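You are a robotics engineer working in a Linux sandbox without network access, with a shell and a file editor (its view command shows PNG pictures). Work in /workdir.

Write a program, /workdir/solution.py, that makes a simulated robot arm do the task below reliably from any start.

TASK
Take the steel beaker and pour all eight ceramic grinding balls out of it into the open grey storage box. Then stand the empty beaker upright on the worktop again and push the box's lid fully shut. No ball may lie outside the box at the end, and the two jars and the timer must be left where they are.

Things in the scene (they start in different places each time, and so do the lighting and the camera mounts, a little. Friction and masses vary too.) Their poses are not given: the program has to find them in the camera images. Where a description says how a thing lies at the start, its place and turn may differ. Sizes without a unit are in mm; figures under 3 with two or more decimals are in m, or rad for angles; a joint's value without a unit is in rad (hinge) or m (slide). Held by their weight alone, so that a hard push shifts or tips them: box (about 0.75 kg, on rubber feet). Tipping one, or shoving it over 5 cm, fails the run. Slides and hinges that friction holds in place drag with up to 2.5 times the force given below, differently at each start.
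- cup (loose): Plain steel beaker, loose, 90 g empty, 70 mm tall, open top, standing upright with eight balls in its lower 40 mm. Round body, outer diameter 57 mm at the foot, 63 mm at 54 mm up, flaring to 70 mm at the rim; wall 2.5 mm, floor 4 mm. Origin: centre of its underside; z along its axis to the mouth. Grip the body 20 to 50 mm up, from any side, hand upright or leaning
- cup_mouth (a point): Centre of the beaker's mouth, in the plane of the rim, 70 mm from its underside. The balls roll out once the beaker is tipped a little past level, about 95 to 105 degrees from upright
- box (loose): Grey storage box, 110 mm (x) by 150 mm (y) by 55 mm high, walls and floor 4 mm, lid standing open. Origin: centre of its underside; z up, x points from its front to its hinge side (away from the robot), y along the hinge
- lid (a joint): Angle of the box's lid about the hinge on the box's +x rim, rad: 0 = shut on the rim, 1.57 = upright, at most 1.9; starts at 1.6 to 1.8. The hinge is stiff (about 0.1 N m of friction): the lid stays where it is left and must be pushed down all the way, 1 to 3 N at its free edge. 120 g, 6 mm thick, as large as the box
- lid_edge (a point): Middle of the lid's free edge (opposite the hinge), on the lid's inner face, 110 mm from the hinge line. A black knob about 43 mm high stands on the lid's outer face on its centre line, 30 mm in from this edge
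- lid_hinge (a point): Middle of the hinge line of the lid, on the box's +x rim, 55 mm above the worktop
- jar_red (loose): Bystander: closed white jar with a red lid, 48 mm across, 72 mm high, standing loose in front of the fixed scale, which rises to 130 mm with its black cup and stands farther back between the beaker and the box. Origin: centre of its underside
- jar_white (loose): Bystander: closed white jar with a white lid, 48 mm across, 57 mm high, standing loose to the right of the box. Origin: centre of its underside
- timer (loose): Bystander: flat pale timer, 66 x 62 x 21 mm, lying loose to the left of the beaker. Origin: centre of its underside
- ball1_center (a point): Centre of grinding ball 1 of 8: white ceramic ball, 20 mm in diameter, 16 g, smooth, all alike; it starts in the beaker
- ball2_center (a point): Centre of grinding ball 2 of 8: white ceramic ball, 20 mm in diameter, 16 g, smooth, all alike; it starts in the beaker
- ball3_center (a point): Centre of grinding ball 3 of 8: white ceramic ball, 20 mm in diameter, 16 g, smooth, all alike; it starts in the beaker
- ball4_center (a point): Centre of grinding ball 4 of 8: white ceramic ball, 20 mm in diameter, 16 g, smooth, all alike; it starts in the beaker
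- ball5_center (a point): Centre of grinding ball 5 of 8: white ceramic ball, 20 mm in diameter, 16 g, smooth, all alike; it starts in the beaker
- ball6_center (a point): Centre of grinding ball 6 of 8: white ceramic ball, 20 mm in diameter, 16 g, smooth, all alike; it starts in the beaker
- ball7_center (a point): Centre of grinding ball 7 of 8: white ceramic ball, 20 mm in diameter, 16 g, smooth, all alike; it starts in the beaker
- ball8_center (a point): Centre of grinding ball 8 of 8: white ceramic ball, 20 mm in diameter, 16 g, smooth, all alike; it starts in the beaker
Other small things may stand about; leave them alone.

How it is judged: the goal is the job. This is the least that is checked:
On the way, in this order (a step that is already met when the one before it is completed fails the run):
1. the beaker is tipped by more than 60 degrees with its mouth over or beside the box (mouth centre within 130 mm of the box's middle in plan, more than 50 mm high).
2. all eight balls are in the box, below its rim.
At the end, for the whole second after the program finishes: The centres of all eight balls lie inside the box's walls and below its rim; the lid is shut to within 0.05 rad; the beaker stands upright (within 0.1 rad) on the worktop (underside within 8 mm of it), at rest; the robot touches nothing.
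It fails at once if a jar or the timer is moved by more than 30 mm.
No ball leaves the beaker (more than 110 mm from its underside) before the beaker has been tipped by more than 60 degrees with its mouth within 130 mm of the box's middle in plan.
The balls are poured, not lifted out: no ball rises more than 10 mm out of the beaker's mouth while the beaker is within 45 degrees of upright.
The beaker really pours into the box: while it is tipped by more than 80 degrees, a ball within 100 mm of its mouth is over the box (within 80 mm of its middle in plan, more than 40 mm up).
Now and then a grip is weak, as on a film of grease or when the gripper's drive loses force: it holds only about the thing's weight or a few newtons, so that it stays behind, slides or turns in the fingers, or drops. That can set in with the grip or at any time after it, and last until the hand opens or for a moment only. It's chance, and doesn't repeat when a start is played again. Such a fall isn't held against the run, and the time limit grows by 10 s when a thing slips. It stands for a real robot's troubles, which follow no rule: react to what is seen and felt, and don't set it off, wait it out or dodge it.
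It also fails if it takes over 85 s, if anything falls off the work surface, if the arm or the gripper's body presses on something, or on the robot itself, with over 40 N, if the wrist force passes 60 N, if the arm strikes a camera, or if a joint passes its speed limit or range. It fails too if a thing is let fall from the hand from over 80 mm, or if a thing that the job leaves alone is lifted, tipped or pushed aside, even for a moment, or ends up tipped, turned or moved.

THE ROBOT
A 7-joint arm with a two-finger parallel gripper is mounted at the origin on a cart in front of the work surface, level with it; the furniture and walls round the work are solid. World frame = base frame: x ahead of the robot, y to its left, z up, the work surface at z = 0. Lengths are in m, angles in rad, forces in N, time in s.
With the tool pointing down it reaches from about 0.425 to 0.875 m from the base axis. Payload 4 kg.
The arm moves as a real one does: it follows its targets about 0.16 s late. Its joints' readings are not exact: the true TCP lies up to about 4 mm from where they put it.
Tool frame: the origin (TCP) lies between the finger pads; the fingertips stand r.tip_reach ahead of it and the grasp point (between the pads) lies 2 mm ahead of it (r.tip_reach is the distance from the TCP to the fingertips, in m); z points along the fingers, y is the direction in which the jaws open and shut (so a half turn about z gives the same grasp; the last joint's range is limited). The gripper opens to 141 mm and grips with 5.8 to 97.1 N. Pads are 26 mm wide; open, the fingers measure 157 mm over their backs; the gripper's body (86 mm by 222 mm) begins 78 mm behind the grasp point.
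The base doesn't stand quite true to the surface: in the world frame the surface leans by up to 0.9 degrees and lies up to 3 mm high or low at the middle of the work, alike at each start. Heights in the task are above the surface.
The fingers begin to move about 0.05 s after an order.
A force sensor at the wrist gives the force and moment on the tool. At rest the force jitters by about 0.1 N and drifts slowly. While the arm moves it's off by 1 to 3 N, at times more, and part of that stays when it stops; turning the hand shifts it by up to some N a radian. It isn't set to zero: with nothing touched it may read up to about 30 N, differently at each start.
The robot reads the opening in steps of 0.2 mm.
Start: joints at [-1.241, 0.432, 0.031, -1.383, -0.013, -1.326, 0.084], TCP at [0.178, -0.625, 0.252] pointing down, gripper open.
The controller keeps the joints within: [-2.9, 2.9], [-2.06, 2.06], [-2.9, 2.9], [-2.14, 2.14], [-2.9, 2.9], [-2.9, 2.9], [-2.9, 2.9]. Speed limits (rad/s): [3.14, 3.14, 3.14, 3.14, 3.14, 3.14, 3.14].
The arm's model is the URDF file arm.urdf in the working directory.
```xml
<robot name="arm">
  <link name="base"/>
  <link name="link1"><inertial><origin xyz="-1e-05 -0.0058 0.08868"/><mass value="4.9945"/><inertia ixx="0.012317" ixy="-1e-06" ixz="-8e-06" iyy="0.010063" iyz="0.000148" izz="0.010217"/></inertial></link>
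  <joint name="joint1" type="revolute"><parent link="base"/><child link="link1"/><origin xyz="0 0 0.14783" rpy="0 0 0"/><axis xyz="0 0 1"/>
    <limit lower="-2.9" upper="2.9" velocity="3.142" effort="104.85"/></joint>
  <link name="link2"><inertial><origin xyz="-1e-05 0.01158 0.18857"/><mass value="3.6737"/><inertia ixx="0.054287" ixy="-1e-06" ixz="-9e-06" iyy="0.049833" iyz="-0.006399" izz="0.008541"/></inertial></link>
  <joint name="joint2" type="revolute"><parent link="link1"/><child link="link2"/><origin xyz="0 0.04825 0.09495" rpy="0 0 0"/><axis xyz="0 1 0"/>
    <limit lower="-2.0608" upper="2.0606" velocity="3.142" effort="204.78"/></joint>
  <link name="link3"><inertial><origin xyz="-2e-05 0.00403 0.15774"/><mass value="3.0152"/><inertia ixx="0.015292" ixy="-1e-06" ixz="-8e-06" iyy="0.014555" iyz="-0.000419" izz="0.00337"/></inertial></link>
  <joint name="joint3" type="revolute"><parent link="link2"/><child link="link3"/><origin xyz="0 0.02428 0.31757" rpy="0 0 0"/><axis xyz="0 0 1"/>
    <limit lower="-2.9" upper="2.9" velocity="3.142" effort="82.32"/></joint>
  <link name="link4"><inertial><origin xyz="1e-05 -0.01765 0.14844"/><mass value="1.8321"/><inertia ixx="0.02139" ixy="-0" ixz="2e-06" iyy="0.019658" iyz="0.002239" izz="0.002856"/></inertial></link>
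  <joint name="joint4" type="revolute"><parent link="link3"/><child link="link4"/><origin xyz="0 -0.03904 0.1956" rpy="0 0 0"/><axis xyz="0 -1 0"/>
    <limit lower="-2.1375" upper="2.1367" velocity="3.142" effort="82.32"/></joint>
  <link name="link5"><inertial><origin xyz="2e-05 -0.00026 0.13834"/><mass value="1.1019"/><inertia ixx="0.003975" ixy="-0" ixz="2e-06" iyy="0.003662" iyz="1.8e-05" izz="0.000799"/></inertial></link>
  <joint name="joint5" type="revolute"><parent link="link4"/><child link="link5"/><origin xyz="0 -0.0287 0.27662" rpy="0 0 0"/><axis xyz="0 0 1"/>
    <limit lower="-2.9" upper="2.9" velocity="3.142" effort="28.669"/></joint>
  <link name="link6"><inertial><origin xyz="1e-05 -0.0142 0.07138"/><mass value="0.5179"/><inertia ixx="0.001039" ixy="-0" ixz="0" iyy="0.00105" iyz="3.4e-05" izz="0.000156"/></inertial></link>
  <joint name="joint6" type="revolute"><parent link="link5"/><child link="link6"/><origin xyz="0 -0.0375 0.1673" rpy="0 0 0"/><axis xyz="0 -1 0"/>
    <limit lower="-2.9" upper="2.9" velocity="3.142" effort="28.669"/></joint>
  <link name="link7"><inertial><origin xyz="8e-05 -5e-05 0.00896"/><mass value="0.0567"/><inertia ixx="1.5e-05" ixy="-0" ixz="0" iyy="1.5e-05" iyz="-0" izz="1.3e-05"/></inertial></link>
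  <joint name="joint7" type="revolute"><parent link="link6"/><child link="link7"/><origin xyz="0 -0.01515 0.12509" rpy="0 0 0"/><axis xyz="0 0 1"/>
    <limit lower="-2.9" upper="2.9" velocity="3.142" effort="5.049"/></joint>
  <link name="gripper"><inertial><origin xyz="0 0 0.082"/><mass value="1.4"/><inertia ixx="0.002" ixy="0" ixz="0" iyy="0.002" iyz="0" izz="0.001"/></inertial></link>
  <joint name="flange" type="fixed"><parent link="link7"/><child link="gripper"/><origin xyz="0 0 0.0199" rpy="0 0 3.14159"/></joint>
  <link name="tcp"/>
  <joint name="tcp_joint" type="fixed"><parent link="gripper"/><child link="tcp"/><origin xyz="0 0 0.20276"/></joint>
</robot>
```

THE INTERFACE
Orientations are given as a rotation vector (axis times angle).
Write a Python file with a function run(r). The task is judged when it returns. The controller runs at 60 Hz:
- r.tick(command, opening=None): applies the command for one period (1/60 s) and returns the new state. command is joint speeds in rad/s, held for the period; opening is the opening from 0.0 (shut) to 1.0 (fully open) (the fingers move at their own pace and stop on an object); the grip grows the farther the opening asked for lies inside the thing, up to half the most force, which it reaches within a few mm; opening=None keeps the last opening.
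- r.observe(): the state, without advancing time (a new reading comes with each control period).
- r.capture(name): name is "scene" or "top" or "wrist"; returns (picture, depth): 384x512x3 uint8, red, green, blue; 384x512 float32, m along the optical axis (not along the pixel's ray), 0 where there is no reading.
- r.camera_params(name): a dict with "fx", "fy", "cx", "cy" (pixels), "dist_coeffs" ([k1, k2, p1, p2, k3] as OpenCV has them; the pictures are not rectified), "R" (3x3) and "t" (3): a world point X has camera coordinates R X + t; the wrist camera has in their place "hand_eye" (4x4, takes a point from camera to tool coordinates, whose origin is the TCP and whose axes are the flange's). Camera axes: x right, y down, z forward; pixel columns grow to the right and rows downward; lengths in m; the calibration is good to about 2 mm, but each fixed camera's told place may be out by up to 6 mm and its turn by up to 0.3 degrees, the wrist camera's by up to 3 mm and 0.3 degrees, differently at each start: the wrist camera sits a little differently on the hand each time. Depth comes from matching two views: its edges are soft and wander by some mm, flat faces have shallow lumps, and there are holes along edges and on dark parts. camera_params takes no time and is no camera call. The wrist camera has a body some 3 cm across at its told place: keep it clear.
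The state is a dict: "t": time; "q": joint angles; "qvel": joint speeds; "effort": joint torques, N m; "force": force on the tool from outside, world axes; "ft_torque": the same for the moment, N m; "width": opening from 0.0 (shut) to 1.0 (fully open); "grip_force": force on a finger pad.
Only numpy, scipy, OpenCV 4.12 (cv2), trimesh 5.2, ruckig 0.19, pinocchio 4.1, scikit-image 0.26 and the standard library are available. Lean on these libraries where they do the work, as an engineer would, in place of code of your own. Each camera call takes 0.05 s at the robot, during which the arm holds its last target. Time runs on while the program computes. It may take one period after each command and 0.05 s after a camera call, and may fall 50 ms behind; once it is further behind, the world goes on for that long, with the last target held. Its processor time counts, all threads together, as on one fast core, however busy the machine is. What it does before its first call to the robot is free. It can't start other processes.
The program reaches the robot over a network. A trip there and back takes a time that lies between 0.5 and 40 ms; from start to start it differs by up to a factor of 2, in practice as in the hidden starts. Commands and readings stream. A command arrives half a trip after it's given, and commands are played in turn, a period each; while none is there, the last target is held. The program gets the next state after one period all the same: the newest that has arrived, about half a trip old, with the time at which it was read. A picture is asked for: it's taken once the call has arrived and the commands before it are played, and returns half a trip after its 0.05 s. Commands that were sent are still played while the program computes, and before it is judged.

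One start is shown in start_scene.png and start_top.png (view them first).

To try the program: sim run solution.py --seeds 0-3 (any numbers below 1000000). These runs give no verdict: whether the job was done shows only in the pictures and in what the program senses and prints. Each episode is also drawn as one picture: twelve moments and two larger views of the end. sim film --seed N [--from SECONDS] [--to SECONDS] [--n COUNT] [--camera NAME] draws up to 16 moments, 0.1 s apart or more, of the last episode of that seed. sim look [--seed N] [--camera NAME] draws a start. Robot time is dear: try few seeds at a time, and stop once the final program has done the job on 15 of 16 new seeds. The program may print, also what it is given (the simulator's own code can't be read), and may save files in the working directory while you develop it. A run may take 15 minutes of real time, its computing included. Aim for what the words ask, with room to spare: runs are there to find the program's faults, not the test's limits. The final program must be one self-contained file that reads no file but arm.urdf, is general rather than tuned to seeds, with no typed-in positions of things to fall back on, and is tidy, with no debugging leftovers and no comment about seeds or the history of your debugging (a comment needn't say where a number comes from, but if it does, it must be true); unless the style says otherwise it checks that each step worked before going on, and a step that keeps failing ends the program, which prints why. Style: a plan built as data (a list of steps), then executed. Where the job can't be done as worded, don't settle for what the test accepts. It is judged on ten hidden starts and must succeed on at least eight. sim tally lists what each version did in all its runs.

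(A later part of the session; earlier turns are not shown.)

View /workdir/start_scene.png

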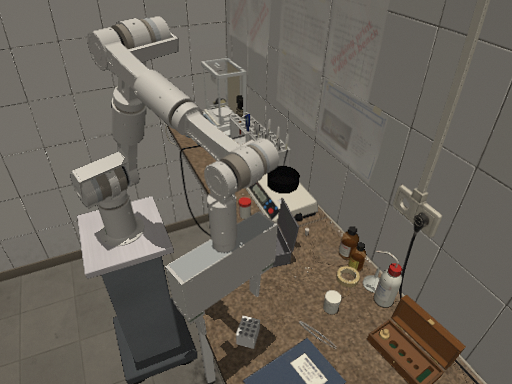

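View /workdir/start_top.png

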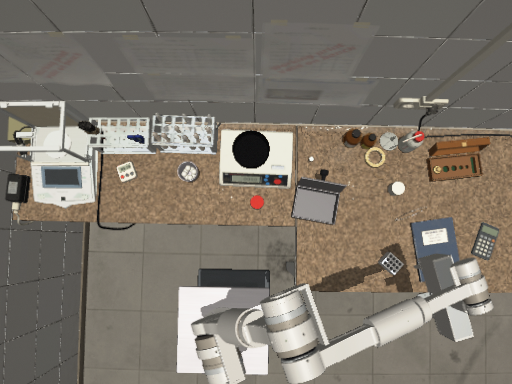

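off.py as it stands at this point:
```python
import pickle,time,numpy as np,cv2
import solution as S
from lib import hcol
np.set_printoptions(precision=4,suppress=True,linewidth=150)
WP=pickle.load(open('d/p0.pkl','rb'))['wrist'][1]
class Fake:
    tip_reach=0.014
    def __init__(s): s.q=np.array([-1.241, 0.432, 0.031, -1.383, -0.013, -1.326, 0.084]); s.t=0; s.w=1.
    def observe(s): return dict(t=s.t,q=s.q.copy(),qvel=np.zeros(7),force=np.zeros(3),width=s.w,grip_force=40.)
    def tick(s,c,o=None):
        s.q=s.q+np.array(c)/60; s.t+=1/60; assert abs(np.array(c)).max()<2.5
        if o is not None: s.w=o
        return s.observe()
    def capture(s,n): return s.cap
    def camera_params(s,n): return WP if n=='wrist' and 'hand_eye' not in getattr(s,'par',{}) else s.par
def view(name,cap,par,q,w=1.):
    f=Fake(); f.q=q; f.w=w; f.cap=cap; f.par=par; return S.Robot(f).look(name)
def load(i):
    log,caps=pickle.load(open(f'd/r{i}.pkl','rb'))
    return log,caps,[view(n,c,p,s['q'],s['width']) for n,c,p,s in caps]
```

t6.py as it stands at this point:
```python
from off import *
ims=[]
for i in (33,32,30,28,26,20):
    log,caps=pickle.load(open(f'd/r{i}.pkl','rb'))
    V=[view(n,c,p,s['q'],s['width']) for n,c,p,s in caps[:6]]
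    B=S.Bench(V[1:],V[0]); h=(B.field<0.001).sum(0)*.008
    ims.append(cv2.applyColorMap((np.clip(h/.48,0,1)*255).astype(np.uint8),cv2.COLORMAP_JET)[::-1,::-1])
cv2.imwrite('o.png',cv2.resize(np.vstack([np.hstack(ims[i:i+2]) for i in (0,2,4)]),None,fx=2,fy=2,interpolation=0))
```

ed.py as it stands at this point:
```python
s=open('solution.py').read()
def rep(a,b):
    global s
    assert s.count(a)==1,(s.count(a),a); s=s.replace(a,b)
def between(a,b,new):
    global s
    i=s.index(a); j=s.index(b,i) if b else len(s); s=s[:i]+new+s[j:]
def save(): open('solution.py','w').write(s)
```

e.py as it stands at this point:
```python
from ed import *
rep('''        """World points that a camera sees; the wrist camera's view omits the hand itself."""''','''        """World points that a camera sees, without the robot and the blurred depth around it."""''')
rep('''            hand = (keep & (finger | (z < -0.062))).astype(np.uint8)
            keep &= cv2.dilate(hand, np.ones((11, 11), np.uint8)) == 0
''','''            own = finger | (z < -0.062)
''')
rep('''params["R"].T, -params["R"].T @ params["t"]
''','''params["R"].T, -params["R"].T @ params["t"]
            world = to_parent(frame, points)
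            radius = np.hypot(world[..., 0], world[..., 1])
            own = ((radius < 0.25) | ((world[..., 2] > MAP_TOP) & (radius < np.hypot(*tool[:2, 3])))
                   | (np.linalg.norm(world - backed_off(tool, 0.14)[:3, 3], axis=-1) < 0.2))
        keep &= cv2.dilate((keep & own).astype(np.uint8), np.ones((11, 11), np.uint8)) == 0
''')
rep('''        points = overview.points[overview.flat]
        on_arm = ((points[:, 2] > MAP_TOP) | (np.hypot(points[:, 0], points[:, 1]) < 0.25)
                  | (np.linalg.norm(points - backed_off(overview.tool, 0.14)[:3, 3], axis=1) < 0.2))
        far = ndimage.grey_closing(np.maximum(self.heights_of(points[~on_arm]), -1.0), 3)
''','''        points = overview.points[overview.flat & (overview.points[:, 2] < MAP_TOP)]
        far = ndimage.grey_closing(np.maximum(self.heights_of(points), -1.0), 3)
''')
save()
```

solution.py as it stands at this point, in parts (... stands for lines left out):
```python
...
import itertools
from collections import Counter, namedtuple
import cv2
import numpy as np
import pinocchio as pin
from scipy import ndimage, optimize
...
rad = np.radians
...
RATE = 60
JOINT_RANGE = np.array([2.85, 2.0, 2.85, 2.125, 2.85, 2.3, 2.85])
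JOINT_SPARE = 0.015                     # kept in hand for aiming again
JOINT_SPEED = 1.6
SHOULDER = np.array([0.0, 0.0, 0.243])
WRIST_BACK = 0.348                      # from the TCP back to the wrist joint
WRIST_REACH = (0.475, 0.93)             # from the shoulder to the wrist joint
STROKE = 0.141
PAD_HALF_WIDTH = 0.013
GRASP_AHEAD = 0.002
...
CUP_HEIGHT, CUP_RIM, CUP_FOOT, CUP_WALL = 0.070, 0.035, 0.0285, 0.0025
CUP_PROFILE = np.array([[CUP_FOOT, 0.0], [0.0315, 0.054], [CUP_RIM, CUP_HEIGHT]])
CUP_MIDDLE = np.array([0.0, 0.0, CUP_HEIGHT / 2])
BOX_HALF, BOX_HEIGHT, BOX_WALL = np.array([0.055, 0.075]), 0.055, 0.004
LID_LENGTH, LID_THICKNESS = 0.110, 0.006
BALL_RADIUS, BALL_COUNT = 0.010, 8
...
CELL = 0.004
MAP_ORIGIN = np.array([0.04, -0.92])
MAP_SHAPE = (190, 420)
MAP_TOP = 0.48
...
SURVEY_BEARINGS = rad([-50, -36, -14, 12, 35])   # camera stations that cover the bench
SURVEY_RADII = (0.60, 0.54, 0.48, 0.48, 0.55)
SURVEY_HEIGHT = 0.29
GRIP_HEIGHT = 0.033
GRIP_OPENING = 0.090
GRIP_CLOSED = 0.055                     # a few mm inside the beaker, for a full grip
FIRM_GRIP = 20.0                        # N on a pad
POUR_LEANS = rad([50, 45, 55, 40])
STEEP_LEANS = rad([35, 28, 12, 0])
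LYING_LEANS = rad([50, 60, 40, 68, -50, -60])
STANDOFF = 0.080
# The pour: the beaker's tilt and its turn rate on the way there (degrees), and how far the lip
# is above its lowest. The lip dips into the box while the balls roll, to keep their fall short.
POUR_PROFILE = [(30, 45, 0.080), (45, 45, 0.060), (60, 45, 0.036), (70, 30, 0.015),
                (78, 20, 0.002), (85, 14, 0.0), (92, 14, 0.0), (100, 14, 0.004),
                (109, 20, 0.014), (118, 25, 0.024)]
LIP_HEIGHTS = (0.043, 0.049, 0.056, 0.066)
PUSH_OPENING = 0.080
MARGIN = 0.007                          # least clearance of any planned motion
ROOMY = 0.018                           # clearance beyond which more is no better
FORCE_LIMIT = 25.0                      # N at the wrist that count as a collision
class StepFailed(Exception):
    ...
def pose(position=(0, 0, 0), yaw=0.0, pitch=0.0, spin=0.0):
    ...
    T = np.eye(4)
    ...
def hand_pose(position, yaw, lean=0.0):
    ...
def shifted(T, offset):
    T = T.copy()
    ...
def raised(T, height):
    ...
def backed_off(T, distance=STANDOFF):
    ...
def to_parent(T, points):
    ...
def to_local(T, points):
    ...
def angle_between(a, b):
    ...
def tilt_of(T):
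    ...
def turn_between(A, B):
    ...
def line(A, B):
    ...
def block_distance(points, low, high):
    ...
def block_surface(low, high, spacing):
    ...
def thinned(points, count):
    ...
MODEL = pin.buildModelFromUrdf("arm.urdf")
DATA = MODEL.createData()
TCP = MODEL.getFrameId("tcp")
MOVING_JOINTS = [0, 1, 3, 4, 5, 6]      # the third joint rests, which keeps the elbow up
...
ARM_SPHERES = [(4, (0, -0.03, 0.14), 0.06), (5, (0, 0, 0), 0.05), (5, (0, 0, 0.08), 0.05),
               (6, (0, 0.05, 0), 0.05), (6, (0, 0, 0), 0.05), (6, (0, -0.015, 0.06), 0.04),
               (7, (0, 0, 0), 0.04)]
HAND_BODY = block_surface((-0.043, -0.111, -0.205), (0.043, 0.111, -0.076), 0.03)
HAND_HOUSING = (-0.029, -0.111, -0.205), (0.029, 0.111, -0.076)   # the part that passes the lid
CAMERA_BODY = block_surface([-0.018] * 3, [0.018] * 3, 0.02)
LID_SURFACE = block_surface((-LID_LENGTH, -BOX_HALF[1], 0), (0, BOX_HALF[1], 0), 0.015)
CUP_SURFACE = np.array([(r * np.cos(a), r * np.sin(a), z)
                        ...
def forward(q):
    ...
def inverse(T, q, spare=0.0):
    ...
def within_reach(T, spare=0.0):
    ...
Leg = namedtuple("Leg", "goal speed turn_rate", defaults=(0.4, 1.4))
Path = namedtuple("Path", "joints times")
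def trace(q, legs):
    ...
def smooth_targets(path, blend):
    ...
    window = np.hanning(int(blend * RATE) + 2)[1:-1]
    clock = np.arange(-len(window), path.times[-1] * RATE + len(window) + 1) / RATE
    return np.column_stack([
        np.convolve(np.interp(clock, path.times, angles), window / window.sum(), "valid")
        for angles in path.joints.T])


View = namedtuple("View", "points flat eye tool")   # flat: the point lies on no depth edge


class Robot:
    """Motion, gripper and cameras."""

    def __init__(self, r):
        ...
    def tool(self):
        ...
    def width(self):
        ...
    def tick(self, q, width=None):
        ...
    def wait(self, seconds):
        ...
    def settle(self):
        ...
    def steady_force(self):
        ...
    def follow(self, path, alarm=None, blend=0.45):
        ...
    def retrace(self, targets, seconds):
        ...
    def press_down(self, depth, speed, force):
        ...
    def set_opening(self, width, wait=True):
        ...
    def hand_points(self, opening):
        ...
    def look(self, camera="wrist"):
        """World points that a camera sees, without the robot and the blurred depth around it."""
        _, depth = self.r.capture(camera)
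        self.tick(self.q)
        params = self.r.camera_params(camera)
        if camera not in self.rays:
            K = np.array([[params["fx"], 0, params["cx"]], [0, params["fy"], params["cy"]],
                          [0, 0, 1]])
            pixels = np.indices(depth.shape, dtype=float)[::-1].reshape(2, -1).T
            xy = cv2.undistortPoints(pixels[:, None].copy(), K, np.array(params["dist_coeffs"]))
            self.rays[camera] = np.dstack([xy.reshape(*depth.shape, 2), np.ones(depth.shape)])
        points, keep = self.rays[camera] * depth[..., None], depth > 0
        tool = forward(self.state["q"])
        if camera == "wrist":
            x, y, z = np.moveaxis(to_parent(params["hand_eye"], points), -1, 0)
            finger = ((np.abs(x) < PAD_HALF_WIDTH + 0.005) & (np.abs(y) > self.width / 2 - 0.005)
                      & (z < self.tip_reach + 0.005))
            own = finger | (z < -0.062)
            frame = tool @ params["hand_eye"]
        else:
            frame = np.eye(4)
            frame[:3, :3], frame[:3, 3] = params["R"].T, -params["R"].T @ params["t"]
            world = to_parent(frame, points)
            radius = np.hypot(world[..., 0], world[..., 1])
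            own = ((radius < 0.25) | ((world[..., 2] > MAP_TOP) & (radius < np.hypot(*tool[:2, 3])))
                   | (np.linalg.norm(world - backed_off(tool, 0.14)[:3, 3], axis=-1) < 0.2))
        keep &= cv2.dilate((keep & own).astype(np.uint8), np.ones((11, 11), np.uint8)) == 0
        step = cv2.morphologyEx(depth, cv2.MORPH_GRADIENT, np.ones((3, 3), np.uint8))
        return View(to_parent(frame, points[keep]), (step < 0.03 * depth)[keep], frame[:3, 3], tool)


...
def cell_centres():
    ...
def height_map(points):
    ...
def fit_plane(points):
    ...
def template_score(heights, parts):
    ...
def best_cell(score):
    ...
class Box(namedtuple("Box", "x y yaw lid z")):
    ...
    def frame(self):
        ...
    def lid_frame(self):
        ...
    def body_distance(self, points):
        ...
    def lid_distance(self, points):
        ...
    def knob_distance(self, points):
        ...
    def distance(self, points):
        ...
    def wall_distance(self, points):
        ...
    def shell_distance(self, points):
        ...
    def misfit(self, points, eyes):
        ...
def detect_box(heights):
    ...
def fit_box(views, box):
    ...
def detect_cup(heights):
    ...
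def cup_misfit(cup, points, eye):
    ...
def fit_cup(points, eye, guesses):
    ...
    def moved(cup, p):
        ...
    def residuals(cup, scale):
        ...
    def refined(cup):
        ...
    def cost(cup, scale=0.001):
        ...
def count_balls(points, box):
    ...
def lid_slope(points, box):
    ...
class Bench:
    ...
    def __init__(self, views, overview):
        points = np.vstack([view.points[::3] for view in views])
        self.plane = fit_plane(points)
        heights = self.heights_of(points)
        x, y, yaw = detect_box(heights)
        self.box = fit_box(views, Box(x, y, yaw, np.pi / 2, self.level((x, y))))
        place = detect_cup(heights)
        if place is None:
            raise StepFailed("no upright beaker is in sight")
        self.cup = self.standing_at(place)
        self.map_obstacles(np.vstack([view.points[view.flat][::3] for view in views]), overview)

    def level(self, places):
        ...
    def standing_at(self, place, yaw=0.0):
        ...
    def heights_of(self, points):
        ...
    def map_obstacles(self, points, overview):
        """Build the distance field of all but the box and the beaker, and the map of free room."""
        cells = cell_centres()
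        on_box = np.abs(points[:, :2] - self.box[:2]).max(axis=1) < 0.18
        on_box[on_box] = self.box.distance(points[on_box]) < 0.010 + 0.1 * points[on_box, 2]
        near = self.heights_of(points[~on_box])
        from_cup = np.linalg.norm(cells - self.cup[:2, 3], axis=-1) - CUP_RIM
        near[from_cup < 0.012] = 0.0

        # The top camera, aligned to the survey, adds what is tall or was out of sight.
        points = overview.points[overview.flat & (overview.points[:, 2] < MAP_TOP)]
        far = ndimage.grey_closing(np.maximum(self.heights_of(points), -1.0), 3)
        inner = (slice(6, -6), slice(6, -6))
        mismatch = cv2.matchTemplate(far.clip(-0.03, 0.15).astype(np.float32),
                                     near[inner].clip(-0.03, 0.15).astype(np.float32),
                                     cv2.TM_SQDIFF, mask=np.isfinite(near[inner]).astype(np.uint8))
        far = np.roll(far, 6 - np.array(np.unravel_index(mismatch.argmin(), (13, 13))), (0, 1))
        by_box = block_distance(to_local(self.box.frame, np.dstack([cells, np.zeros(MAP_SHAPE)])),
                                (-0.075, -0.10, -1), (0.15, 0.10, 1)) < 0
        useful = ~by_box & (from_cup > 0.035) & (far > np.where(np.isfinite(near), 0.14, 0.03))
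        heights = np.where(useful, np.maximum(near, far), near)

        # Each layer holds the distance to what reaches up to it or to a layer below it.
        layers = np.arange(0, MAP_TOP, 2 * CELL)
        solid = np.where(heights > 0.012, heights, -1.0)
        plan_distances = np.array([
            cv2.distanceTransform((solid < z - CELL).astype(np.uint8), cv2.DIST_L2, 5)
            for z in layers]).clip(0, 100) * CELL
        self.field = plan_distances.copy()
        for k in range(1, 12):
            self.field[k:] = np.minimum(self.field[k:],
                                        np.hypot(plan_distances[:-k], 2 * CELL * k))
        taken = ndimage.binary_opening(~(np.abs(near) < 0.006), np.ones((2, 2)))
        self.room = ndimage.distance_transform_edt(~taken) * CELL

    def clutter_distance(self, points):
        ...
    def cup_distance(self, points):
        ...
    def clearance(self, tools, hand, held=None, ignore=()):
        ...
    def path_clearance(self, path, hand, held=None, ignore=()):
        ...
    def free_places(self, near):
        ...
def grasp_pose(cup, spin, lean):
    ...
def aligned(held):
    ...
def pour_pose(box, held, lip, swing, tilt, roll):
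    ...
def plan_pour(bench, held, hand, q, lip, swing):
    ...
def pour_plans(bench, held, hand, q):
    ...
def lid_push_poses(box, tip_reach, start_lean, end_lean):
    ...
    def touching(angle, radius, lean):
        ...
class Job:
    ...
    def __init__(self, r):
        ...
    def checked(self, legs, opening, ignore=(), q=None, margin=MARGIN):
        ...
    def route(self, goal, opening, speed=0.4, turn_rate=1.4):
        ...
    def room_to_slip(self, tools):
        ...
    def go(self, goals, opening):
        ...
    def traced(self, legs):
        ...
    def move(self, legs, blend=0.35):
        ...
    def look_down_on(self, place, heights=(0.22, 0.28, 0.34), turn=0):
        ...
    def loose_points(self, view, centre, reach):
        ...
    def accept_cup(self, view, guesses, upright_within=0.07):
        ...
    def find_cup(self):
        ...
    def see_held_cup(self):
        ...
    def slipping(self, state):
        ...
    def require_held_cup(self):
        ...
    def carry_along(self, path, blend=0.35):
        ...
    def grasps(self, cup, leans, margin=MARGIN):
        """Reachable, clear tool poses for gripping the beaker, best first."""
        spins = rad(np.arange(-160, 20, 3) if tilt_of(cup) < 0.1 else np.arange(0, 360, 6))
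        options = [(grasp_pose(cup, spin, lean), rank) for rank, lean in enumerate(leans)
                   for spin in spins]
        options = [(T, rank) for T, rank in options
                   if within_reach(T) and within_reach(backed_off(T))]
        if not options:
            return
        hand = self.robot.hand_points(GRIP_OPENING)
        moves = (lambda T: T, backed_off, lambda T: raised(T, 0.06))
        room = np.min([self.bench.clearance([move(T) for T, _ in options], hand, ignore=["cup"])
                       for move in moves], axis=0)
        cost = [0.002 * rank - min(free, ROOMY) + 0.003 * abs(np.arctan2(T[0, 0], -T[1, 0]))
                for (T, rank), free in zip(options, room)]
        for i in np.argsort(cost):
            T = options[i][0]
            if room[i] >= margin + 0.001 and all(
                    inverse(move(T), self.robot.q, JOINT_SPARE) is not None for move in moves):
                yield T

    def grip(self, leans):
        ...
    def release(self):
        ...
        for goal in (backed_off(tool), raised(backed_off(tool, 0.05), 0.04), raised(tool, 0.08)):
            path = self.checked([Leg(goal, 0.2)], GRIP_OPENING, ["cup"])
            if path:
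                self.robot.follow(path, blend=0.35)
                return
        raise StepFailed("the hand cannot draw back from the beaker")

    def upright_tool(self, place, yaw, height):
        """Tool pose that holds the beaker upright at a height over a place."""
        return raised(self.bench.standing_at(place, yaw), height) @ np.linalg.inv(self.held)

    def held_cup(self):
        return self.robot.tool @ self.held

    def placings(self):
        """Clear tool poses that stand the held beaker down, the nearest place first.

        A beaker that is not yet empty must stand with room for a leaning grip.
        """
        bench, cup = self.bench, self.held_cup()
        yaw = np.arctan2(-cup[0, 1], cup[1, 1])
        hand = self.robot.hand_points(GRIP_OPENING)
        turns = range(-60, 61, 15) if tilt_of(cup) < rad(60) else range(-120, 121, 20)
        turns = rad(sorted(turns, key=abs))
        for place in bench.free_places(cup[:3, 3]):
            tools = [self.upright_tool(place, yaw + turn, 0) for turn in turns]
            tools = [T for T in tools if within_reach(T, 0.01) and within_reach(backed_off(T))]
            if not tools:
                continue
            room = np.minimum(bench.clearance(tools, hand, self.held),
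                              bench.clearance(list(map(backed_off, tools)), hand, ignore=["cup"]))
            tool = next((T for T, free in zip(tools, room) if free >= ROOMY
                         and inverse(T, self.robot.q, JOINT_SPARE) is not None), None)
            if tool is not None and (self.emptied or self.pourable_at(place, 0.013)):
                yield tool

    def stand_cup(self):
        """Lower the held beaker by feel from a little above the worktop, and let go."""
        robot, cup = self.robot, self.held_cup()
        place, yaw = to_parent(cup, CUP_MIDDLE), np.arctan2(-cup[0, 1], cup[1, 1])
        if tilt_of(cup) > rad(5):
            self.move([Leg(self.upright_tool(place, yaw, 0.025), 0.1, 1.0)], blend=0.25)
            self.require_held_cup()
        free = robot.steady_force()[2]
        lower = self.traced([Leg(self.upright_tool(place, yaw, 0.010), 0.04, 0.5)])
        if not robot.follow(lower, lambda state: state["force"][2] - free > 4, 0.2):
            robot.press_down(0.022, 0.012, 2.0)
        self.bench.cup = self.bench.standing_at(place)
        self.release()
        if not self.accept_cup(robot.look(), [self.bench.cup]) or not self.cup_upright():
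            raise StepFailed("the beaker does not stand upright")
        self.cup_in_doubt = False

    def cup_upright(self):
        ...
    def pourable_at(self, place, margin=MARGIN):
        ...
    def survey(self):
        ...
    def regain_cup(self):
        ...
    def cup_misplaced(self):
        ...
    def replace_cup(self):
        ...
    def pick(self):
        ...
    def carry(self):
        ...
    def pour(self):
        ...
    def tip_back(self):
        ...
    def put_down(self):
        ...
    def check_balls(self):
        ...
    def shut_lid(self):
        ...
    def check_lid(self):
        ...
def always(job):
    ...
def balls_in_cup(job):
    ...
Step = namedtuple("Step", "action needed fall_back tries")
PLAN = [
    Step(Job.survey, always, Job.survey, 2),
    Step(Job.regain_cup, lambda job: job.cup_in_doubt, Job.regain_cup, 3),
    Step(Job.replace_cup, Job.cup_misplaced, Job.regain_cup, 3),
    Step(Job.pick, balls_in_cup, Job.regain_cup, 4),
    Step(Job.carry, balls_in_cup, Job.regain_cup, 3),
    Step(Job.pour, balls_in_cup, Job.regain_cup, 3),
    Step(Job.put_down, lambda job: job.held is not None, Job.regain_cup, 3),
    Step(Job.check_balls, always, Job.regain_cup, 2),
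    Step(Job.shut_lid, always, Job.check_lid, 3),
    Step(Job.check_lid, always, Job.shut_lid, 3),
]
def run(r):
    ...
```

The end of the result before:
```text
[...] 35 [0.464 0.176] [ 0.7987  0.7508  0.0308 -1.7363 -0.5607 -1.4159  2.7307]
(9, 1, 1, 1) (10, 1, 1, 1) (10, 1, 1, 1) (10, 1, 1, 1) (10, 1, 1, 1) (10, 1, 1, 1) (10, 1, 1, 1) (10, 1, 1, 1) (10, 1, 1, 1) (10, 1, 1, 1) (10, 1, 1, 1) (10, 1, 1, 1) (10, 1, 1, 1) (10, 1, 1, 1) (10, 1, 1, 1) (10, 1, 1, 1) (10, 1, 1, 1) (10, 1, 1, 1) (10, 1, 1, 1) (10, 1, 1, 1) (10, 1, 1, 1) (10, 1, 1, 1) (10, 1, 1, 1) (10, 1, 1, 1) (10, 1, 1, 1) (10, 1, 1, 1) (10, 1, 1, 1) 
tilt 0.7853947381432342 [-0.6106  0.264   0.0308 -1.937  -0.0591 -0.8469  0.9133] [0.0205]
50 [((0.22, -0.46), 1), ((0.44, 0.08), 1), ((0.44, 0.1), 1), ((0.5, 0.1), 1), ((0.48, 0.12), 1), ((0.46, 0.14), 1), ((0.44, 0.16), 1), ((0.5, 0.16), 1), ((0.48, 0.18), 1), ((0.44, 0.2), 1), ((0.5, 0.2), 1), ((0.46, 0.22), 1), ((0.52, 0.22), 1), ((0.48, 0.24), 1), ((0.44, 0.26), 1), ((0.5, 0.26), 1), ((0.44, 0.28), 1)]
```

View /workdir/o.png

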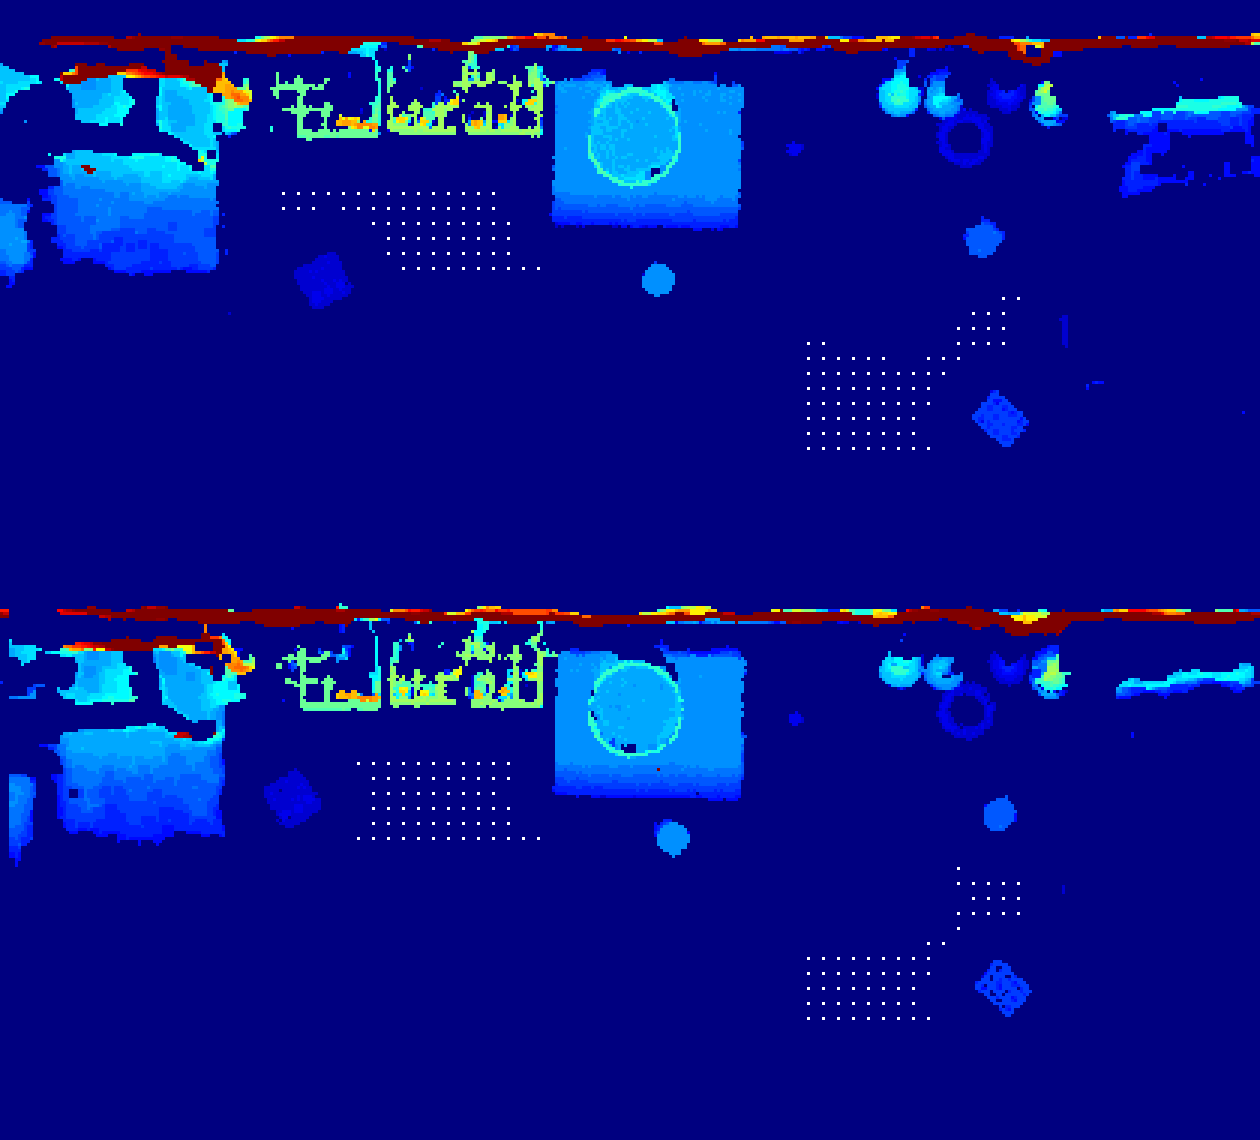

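```bash
cd /workdir && export OPENBLAS_NUM_THREADS=1; cat > t9.py <<'E'
from off import *
from scipy.spatial import cKDTree
for i in range(36):
    log,caps=pickle.load(open(f'd/r{i}.pkl','rb'))
    if caps[0][0]!='top' or len(caps)<6: continue
    V=[view(n,c,p,s['q'],s['width']) for n,c,p,s in caps[:6]]
    for k,v in enumerate(V):
        P=v.points[v.flat]; m=(P[:,2]>.185)&(P[:,0]<.59)&(abs(P[:,1]+.1)<.53)&(P[:,0]>.04)&(P[:,2]<.48)
        if m.any():
            print(i,k,m.sum(),P[m][:2].round(3).tolist(),'eye',v.eye.round(3),'tool',S.to_local(v.tool,P[m][:2]).round(3).tolist())
E
python t9.py
```

```text
35 3 3 [[0.531, -0.121, 0.306], [0.531, -0.12, 0.304]] eye [ 0.463 -0.181  0.474] tool [[0.008, -0.065, -0.016], [0.008, -0.065, -0.014]]
```

```bash
cd /workdir && export OPENBLAS_NUM_THREADS=1; cat > t10.py <<'E'
from off import *
J=S.Job; S.GRIP_CLOSED=.061
def held(self):
    self.grip_state=self.robot.state; return True
J.see_held_cup=held; J.accept_cup=lambda *a,**k:True; J.slipping=lambda s,x:False
D={i:load(i) for i in (34,35)}
S.Robot.look=lambda s,c=0:0
for i in (34,35):
  for k in (1,2,3):
   for sg in (-1,1):
    log,caps,V=D[i]; V=list(V); v=V[k]; g=S.to_parent(v.tool,np.array([[.008,sg*.065,-.016]]*3))
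    V[k]=v._replace(points=np.vstack([v.points,g]),flat=np.r_[v.flat,[True]*3])
    B=S.Bench(V[1:6],V[0]); f=Fake(); f.q=caps[5][3]['q'].copy(); j=J(f); j.bench=B; r=j.robot
    try:
        j.pick(); j.carry(); j.pour_cups=[l.goal@j.held for l in j.pour_legs]; j.move(j.pour_legs); j.emptied=True; j.stand_cup=lambda:0; j.put_down(); print(i,k,sg,'ok')
    except S.StepFailed as e: print(i,k,sg,e)
E
python t10.py
cat > t11.py <<'E'
from off import *
for i in range(36):
    log,caps=pickle.load(open(f'd/r{i}.pkl','rb'))
    if caps[0][0]!='top' or len(caps)<6: continue
    V=[view(n,c,p,s['q'],s['width']) for n,c,p,s in caps[:6]]
    out=[]
    for v in V[1:]:
        P=v.points; m=(P[:,2]>.185)&(P[:,0]<.59)&(abs(P[:,1]+.1)<.53)&(P[:,2]<.48)
        if m.any(): out.append((int(m.sum()),round(float(np.linalg.norm(P[m]-v.tool[:3,3],axis=1).max()),3)))
    # true clearance to the balance frame in the run
    Q=np.array([l[2]['q'] for l in log[::6]]); d=9
    hp=S.Robot(Fake()).hand_points(.09)
    for q in Q:
        T=S.forward(q); c=np.array([S.DATA.oMi[j].act(np.array(c,float)) for j,c,_ in S.ARM_SPHERES])
        d=min(d,(S.block_distance(c,(.56,.465,0),(.7,.68,.335))-[r for _,_,r in S.ARM_SPHERES]).min(),S.block_distance(S.to_parent(T,hp),(.56,.465,0),(.7,.68,.335)).min())
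    print(i,out,round(d*1000))
E
python t11.py
```

```text
34 1 -1 no clear way of pouring was found
34 1 1 no clear way of pouring was found
34 2 -1 ok
34 2 1 no clear way of pouring was found
34 3 -1 ok
34 3 1 ok
35 1 -1 no clear way of pouring was found
35 1 1 no clear way of pouring was found
35 2 -1 ok
35 2 1 no clear way of pouring was found
35 3 -1 ok
35 3 1 ok
0 [] 65
1 [] 13
2 [] 108
3 [] 13
4 [] 64
5 [] 109
6 [] 79
7 [] 19
8 [] 83
9 [] 39
10 [] 78
11 [] 29
12 [] 67
13 [] 64
14 [] 51
15 [] 69
16 [] 34
17 [] 59
18 [] 31
19 [] 14
20 [] 2
21 [] 65
22 [] 53
23 [] 75
24 [] 19
25 [] 48
26 [] 36
27 [] 84
28 [] 54
29 [] 78
30 [] 36
31 [] 26
32 [] 41
33 [] 110
34 [] 78
35 [(3, 0.067)] 42
```

```bash
cd /workdir && export OPENBLAS_NUM_THREADS=1; cat > t12.py <<'E'
from off import *
from scipy import optimize
log,caps,V=load(34)
p=caps[1][2]; K=np.array([[p['fx'],0,p['cx']],[0,p['fy'],p['cy']],[0,0,1]])
def H(th,dx,dy,dz): return S.shifted(np.linalg.inv(S.grasp_pose(np.eye(4),0,th)),[dx,dy,dz])
def bb(h):
    a=np.linspace(0,6.283,100); P=S.to_local(p['hand_eye'],S.to_parent(h,np.c_[.035*np.cos(a),.035*np.sin(a),.07+0*a]))
    u=cv2.projectPoints(P,np.zeros(3),np.zeros(3),K,np.array(p['dist_coeffs']))[0][:,0]; return np.r_[u.min(0),u.max(0)]
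tgt=np.array([212,153,383,260])*512/600
f=optimize.least_squares(lambda x:bb(H(*x))-tgt,[.9,0,0,0],x_scale=[1,.03,.03,.03]); h=H(*f.x); print(np.degrees(f.x[0]),S.to_parent(h,np.array([0,0,.036])),f.fun)
im=cv2.imread('pics/film_73_300.png')[675:1125,:600]
cv2.imwrite('o.png',np.hstack([im,cv2.resize(caps[12][1][0][...,::-1],(600,450))])); print([round(c[3]['t'],1) for c in caps])
J=S.Job; B=S.Bench(V[1:6],V[0])
for th in (50,55,58,61,64,67,70):
  for dx in (0,.005,.01):
    f=Fake(); f.q=caps[12][3]['q'].copy(); f.w=.06/.141; j=J(f); j.bench=B; r=j.robot; j.held=S.aligned(H(np.radians(th),dx,.003,0)); j.emptied=True
    t=time.process_time(); P=list(j.placings()); R=[bool(j.route(S.raised(T,.035),r.width,.25,1.)) for T in P[:60:3]]; print(th,dx,len(P),sum(R),round(time.process_time()-t,2))
E
python t12.py
```

View /workdir/o.png

```text
60.609431820361245 [0.0123 0.0066 0.0036] [ 0. -0.  0. -0.]
[0.0, 1.8, 3.5, 4.7, 6.1, 7.5, 10.2, 12.3, 13.3, 17.4, 19.5, 23.8, 27.0, 29.4, 34.0, 37.2, 45.7]
50 0 68 20 1.39
50 0.005 62 20 1.55
50 0.01 57 19 1.53
55 0 54 18 1.53
55 0.005 44 15 1.25
55 0.01 40 14 1.25
58 0 40 14 1.25
58 0.005 35 12 1.11
58 0.01 32 11 1.03
61 0 30 10 1.02
61 0.005 24 8 0.85
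61 0.01 16 6 0.77
64 0 18 6 0.79
64 0.005 11 4 0.62
64 0.01 6 2 0.5
67 0 7 3 0.48
67 0.005 0 0 0.4
67 0.01 0 0 0.39
70 0 0 0 0.38
70 0.005 0 0 0.25
70 0.01 0 0 0.35
```

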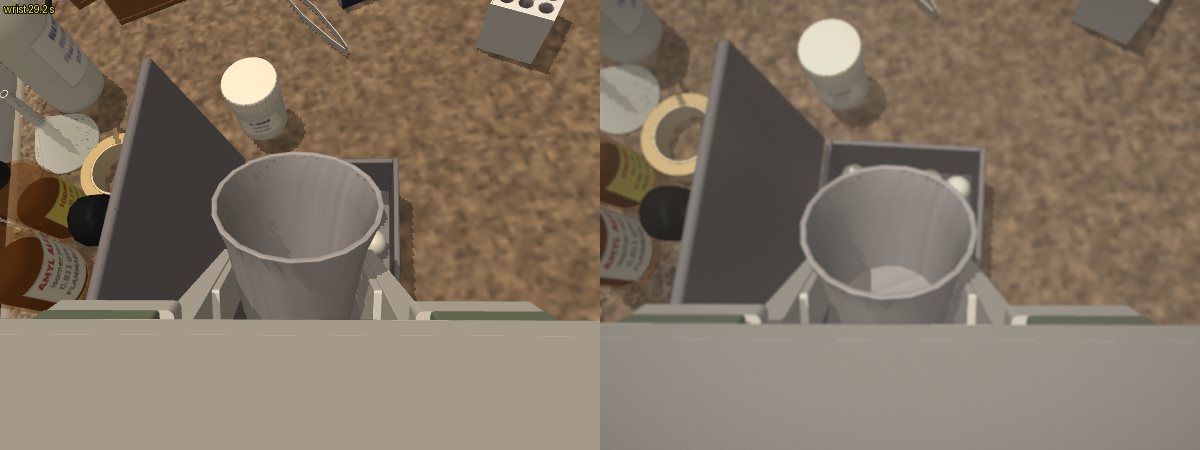

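```bash
cd /workdir && export OPENBLAS_NUM_THREADS=1; cat > t6.py <<'E'
from off import *
ims=[]
for i in (35,34,33,20,19,7):
    log,caps=pickle.load(open(f'd/r{i}.pkl','rb'))
    V=[view(n,c,p,s['q'],s['width']) for n,c,p,s in caps[:6]]
    for o in (V[0],V[0]._replace(flat=V[0].flat|True)):
        B=S.Bench(V[1:],o); h=(B.field<0.001).sum(0)*.008
        ims.append(cv2.applyColorMap((np.clip(h/.48,0,1)*255).astype(np.uint8),cv2.COLORMAP_JET)[::-1,::-1][:150])
cv2.imwrite('o.png',cv2.resize(np.vstack([np.hstack(ims[i:i+2]) for i in range(0,12,2)]),None,fx=2,fy=2,interpolation=0))
E
python t6.py
```

View /workdir/o.png

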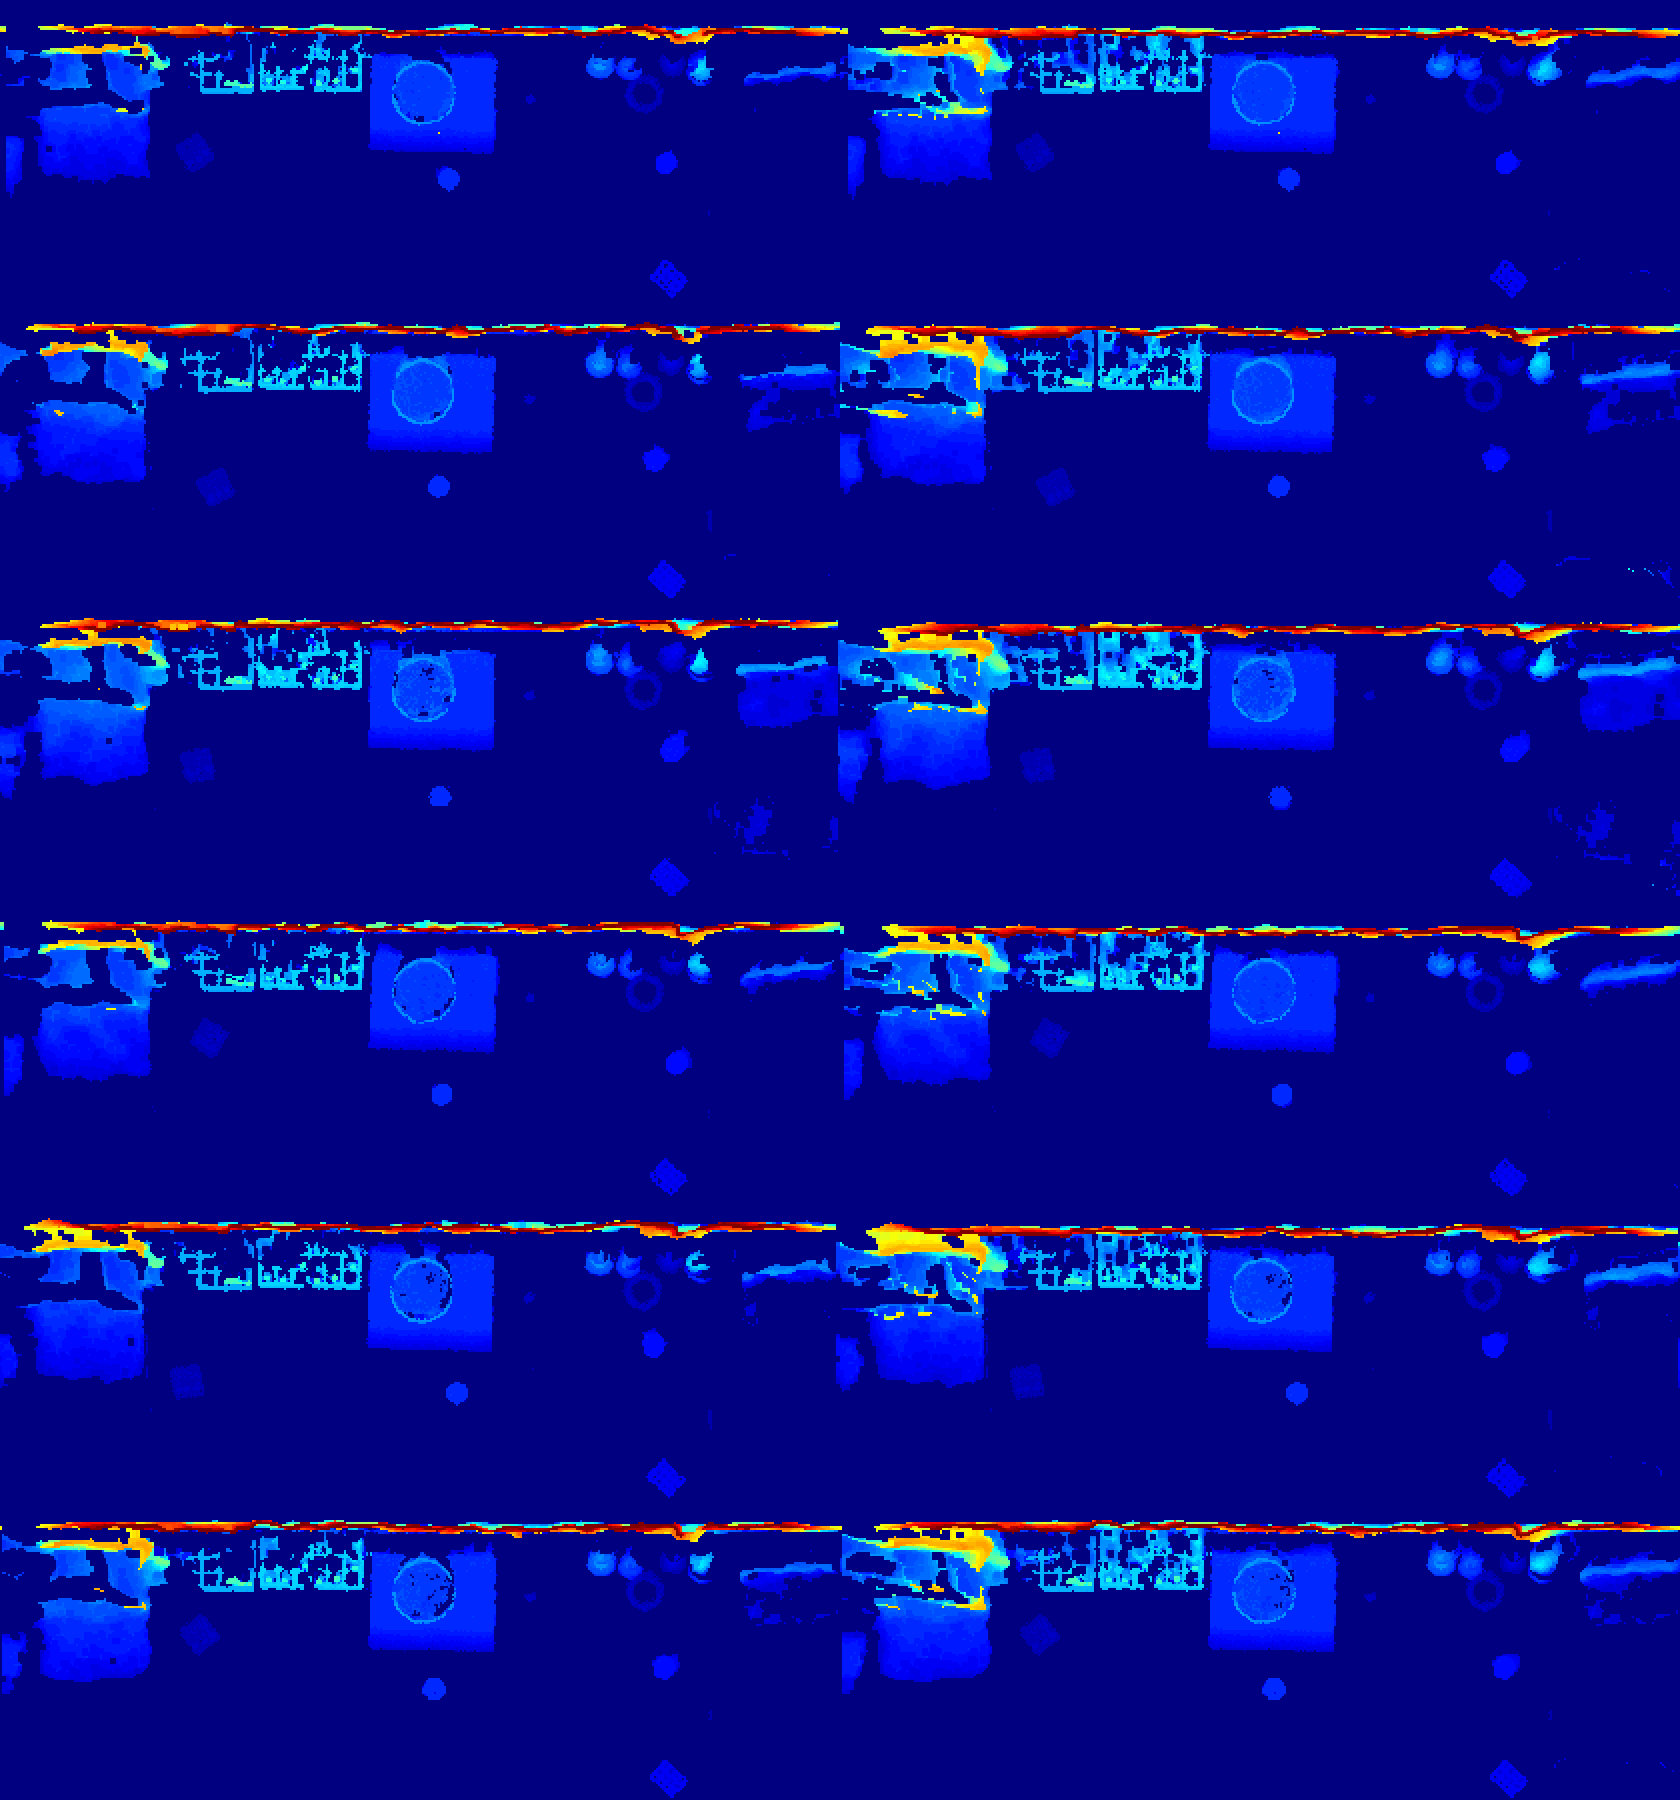

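```bash
cd /workdir && export OPENBLAS_NUM_THREADS=1; cp solution.py v19.py; cat > e.py <<'E'
from ed import *
rep('''   # flat: the point lies on no depth edge''','''   # flat: on no depth edge and no speckle''')
rep('''        return View(to_parent(frame, points[keep]), (step < 0.03 * depth)[keep], frame[:3, 3], tool)
''','''        flat = keep & (step < 0.03 * depth)
        _, patches, stats, _ = cv2.connectedComponentsWithStats(flat.astype(np.uint8))
        flat &= stats[patches, cv2.CC_STAT_AREA] >= 20
        return View(to_parent(frame, points[keep]), flat[keep], frame[:3, 3], tool)
''')
rep('''        self.map_obstacles(np.vstack([view.points[view.flat][::3] for view in views]), overview)
''','''        trusted = [view.points[view.flat][::3] for view in views]
        trusted = [points[np.linalg.norm(points - view.tool[:3, 3], axis=1) > 0.11]
                   for points, view in zip(trusted, views)]     # nearer ones are finger echoes
        self.map_obstacles(np.vstack(trusted), overview)
''')
rep('''        # The top camera, aligned to the survey, adds what is tall or was out of sight.
        points = overview.points[overview.flat & (overview.points[:, 2] < MAP_TOP)]
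        far = ndimage.grey_closing(np.maximum(self.heights_of(points), -1.0), 3)
''','''        # The top camera, aligned to the survey, adds what is tall or was out of sight.
        # Thin parts show only as depth edges, which are believed where they top something solid.
        mapped = overview.points[:, 2] < MAP_TOP
        far = self.heights_of(overview.points[mapped & overview.flat])
        far = ndimage.grey_closing(np.maximum(far, -1.0), 3)
        far = np.where(ndimage.maximum_filter(far, 9) > 0.08,
                       np.maximum(far, self.heights_of(overview.points[mapped])), far)
''')
rep('''        cost = [0.002 * rank - min(free, ROOMY) + 0.003 * abs(np.arctan2(T[0, 0], -T[1, 0]))
                for (T, rank), free in zip(options, room)]
''','''        wrists = np.array([backed_off(T, WRIST_BACK)[:3, 3] for T, _ in options])
        cost = [0.002 * rank - min(free, ROOMY) + 0.003 * abs(np.arctan2(T[0, 0], -T[1, 0]))
                for (T, rank), free in zip(options, room)]
        cost -= 0.05 * self.bench.clutter_distance(wrists).clip(max=0.2)
''')
rep('''    def upright_tool(self, place, yaw, height):
        """Tool pose that holds the beaker upright at a height over a place."""
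        return raised(self.bench.standing_at(place, yaw), height) @ np.linalg.inv(self.held)
''','''    def upright_tool(self, place, yaw, height):
        """Tool pose that holds the beaker upright at a height over a place.

        If that would bring the hand too low, the beaker is tipped a little; it rights itself.
        """
        lean = np.arctan2(self.held[0, 2], -self.held[2, 2])
        tip = np.sign(lean) * np.clip(abs(lean) - MOST_LEAN, 0, rad(25))
        cup = raised(self.bench.standing_at(place, yaw), height + CUP_FOOT * abs(np.sin(tip)))
        return cup @ pose(pitch=tip) @ np.linalg.inv(self.held)
''')
rep('''        if tilt_of(cup) > rad(5):
            self.move([Leg(self.upright_tool(place, yaw, 0.025), 0.1, 1.0)], blend=0.25)
''','''        above = self.upright_tool(place, yaw, 0.025)
        if np.linalg.norm(turn_between(robot.tool, above)) > rad(5):
            self.move([Leg(above, 0.1, 1.0)], blend=0.25)
''')
rep('''STANDOFF = 0.080
''','''MOST_LEAN = rad(57)                     # of the hand as it sets the beaker down
STANDOFF = 0.080
''')
rep('''        for place in bench.free_places(cup[:3, 3]):
''','''        for margin, place in itertools.product((ROOMY, 0.010), bench.free_places(cup[:3, 3])):
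''')
rep('''zip(tools, room) if free >= ROOMY''','''zip(tools, room) if free >= margin''')
save()
E
python e.py; awk 'length>100' solution.py; sed -i 's/(50,55,58,61,64,67,70)/(50,58,64,70,80,88)/' t12.py; python t12.py | tail -18; python t10.py
cat > t13.py <<'E'
# whole plan, offline, on each logged survey with its own and with random beaker places
from off import *
import sys,io,contextlib,copy
ids=[i for i in range(int(sys.argv[1]),36,2)]; D={}
for i in ids:
    log,caps=pickle.load(open(f'd/r{i}.pkl','rb'))
    if caps[0][0]=='top' and len(caps)>=6: D[i]=caps[5][3]['q'],[view(n,c,p,s['q'],s['width']) for n,c,p,s in caps[:6]]
J=S.Job; S.GRIP_CLOSED=.061; Bs={i:S.Bench(V[1:],V[0]) for i,(q,V) in D.items()}
def survey(self): self.bench=BB
def held(self):
    if getattr(self,'pv',0)==0 and self.gripped is not None: self.pv=1; self.held=self.gripped=S.aligned(S.pose((rng.uniform(0,.007),0,0),pitch=-PIV)@self.held)
    self.grip_state=self.robot.state; self.emptied=self.emptied or S.tilt_of(self.held_cup())>1.9; return True
J.see_held_cup=held; J.accept_cup=lambda *a,**k:True; S.lid_slope=lambda *a:0; S.Robot.press_down=lambda *a:True; S.Robot.look=lambda s,c=0:V0
S.count_balls=lambda *a:8; J.slipping=lambda s,x:False; S.fit_box=lambda p,b:b
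S.PLAN[0]=S.PLAN[0]._replace(action=survey); rng=np.random.default_rng(int(sys.argv[2]))
_m=J.pour
def pour(s):
    c=S.to_local(s.bench.box.frame,S.to_parent(s.pour_legs[-4].goal@s.held,np.array([.035,0,.07]))); info[:]=[round(c[2]*1000),round(np.degrees(np.arctan2(s.held[0,2],-s.held[2,2])))]; _m(s)
S.PLAN[5]=S.PLAN[5]._replace(action=pour)
class F(Fake):
    def tick(s,c,o=None): Q.append(s.q); return super().tick(c,o)
hp=S.Robot(Fake()).hand_points(.09)
for i,(q,V) in D.items():
  V0=V[0]
  for n in range(int(sys.argv[3])):
    BB=copy.copy(Bs[i]); PIV=np.radians(rng.uniform(-4,9))
    if n:
        c=S.cell_centres()[(BB.room>.055)]; c=c[(c[:,1]>.07)&(c[:,1]<.35)&(c[:,0]<.565)]; BB.cup=BB.standing_at(c[rng.integers(len(c))])
    c0=BB.cup[:2,3].round(2); f=F(); f.q=q.copy(); Q=[]; info=[]; buf=io.StringIO()
    with contextlib.redirect_stdout(buf): S.run(f)
    d=9
    for qq in Q[::8]:
        T=S.forward(qq); c=np.array([S.DATA.oMi[j].act(np.array(c,float)) for j,c,_ in S.ARM_SPHERES])
        d=min(d,(S.block_distance(c,(.56,.465,0),(.7,.68,.335))-[r for _,_,r in S.ARM_SPHERES]).min(),S.block_distance(S.to_parent(T,hp),(.56,.465,0),(.7,.68,.335)).min())
    L=buf.getvalue().splitlines(); print(round(d*1000),i,c0,L[-1].split()[0],[l for l in L if 'done' not in l][:1],info)
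E
(python t13.py 0 1 8 > o7.txt & python t13.py 1 2 8 > o8.txt; wait); cat o7.txt o8.txt | wc -l; sort -n o7.txt o8.txt | head; grep -hv '\[\] \[' o7.txt o8.txt; cat o7.txt o8.txt | awk '{print $(NF-1)}' | sort | uniq -c
```

```text
50 0 144 20 1.82
50 0.005 136 20 1.53
50 0.01 125 20 1.73
58 0 99 20 1.42
58 0.005 94 20 1.34
58 0.01 76 20 1.56
64 0 112 20 1.55
64 0.005 99 20 1.29
64 0.01 87 20 1.68
70 0 116 20 1.47
70 0.005 102 20 1.44
70 0.01 97 20 1.4
80 0 118 20 1.24
80 0.005 113 20 1.42
80 0.01 103 20 1.31
88 0 79 19 2.29
88 0.005 67 18 2.99
88 0.01 56 18 2.36
34 1 -1 ok
34 1 1 ok
34 2 -1 ok
34 2 1 ok
34 3 -1 ok
34 3 1 ok
35 1 -1 ok
35 1 1 ok
35 2 -1 ok
35 2 1 ok
35 3 -1 ok
35 3 1 ok
288
9 17 [0.56 0.35] 37.3 [] [49, 45]
10 19 [0.52 0.3 ] 29.5 [] [49, 47]
16 19 [0.54 0.28] 29.7 [] [49, 48]
21 16 [0.55 0.33] 36.9 [] [50, 50]
22 16 [0.52 0.28] 29.2 [] [50, 50]
22 34 [0.53 0.28] 29.9 [] [49, 56]
23 24 [0.54 0.33] 37.1 [] [49, 50]
24 15 [0.44 0.24] 28.8 [] [49, 49]
24 9 [0.42 0.21] 30.2 [] [49, 58]
25 30 [0.45 0.15] 30.0 [] [55, 59]
9000 10 [0.53 0.08] Giving ['  0.0 s  replace_cup: no clear path was found'] []
9000 3 [0.56 0.08] Giving ['  0.0 s  replace_cup: no clear path was found'] []
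     37 [48,
    222 [49,
     25 [50,
      1 [52,
      1 [55,
      2 found']
```

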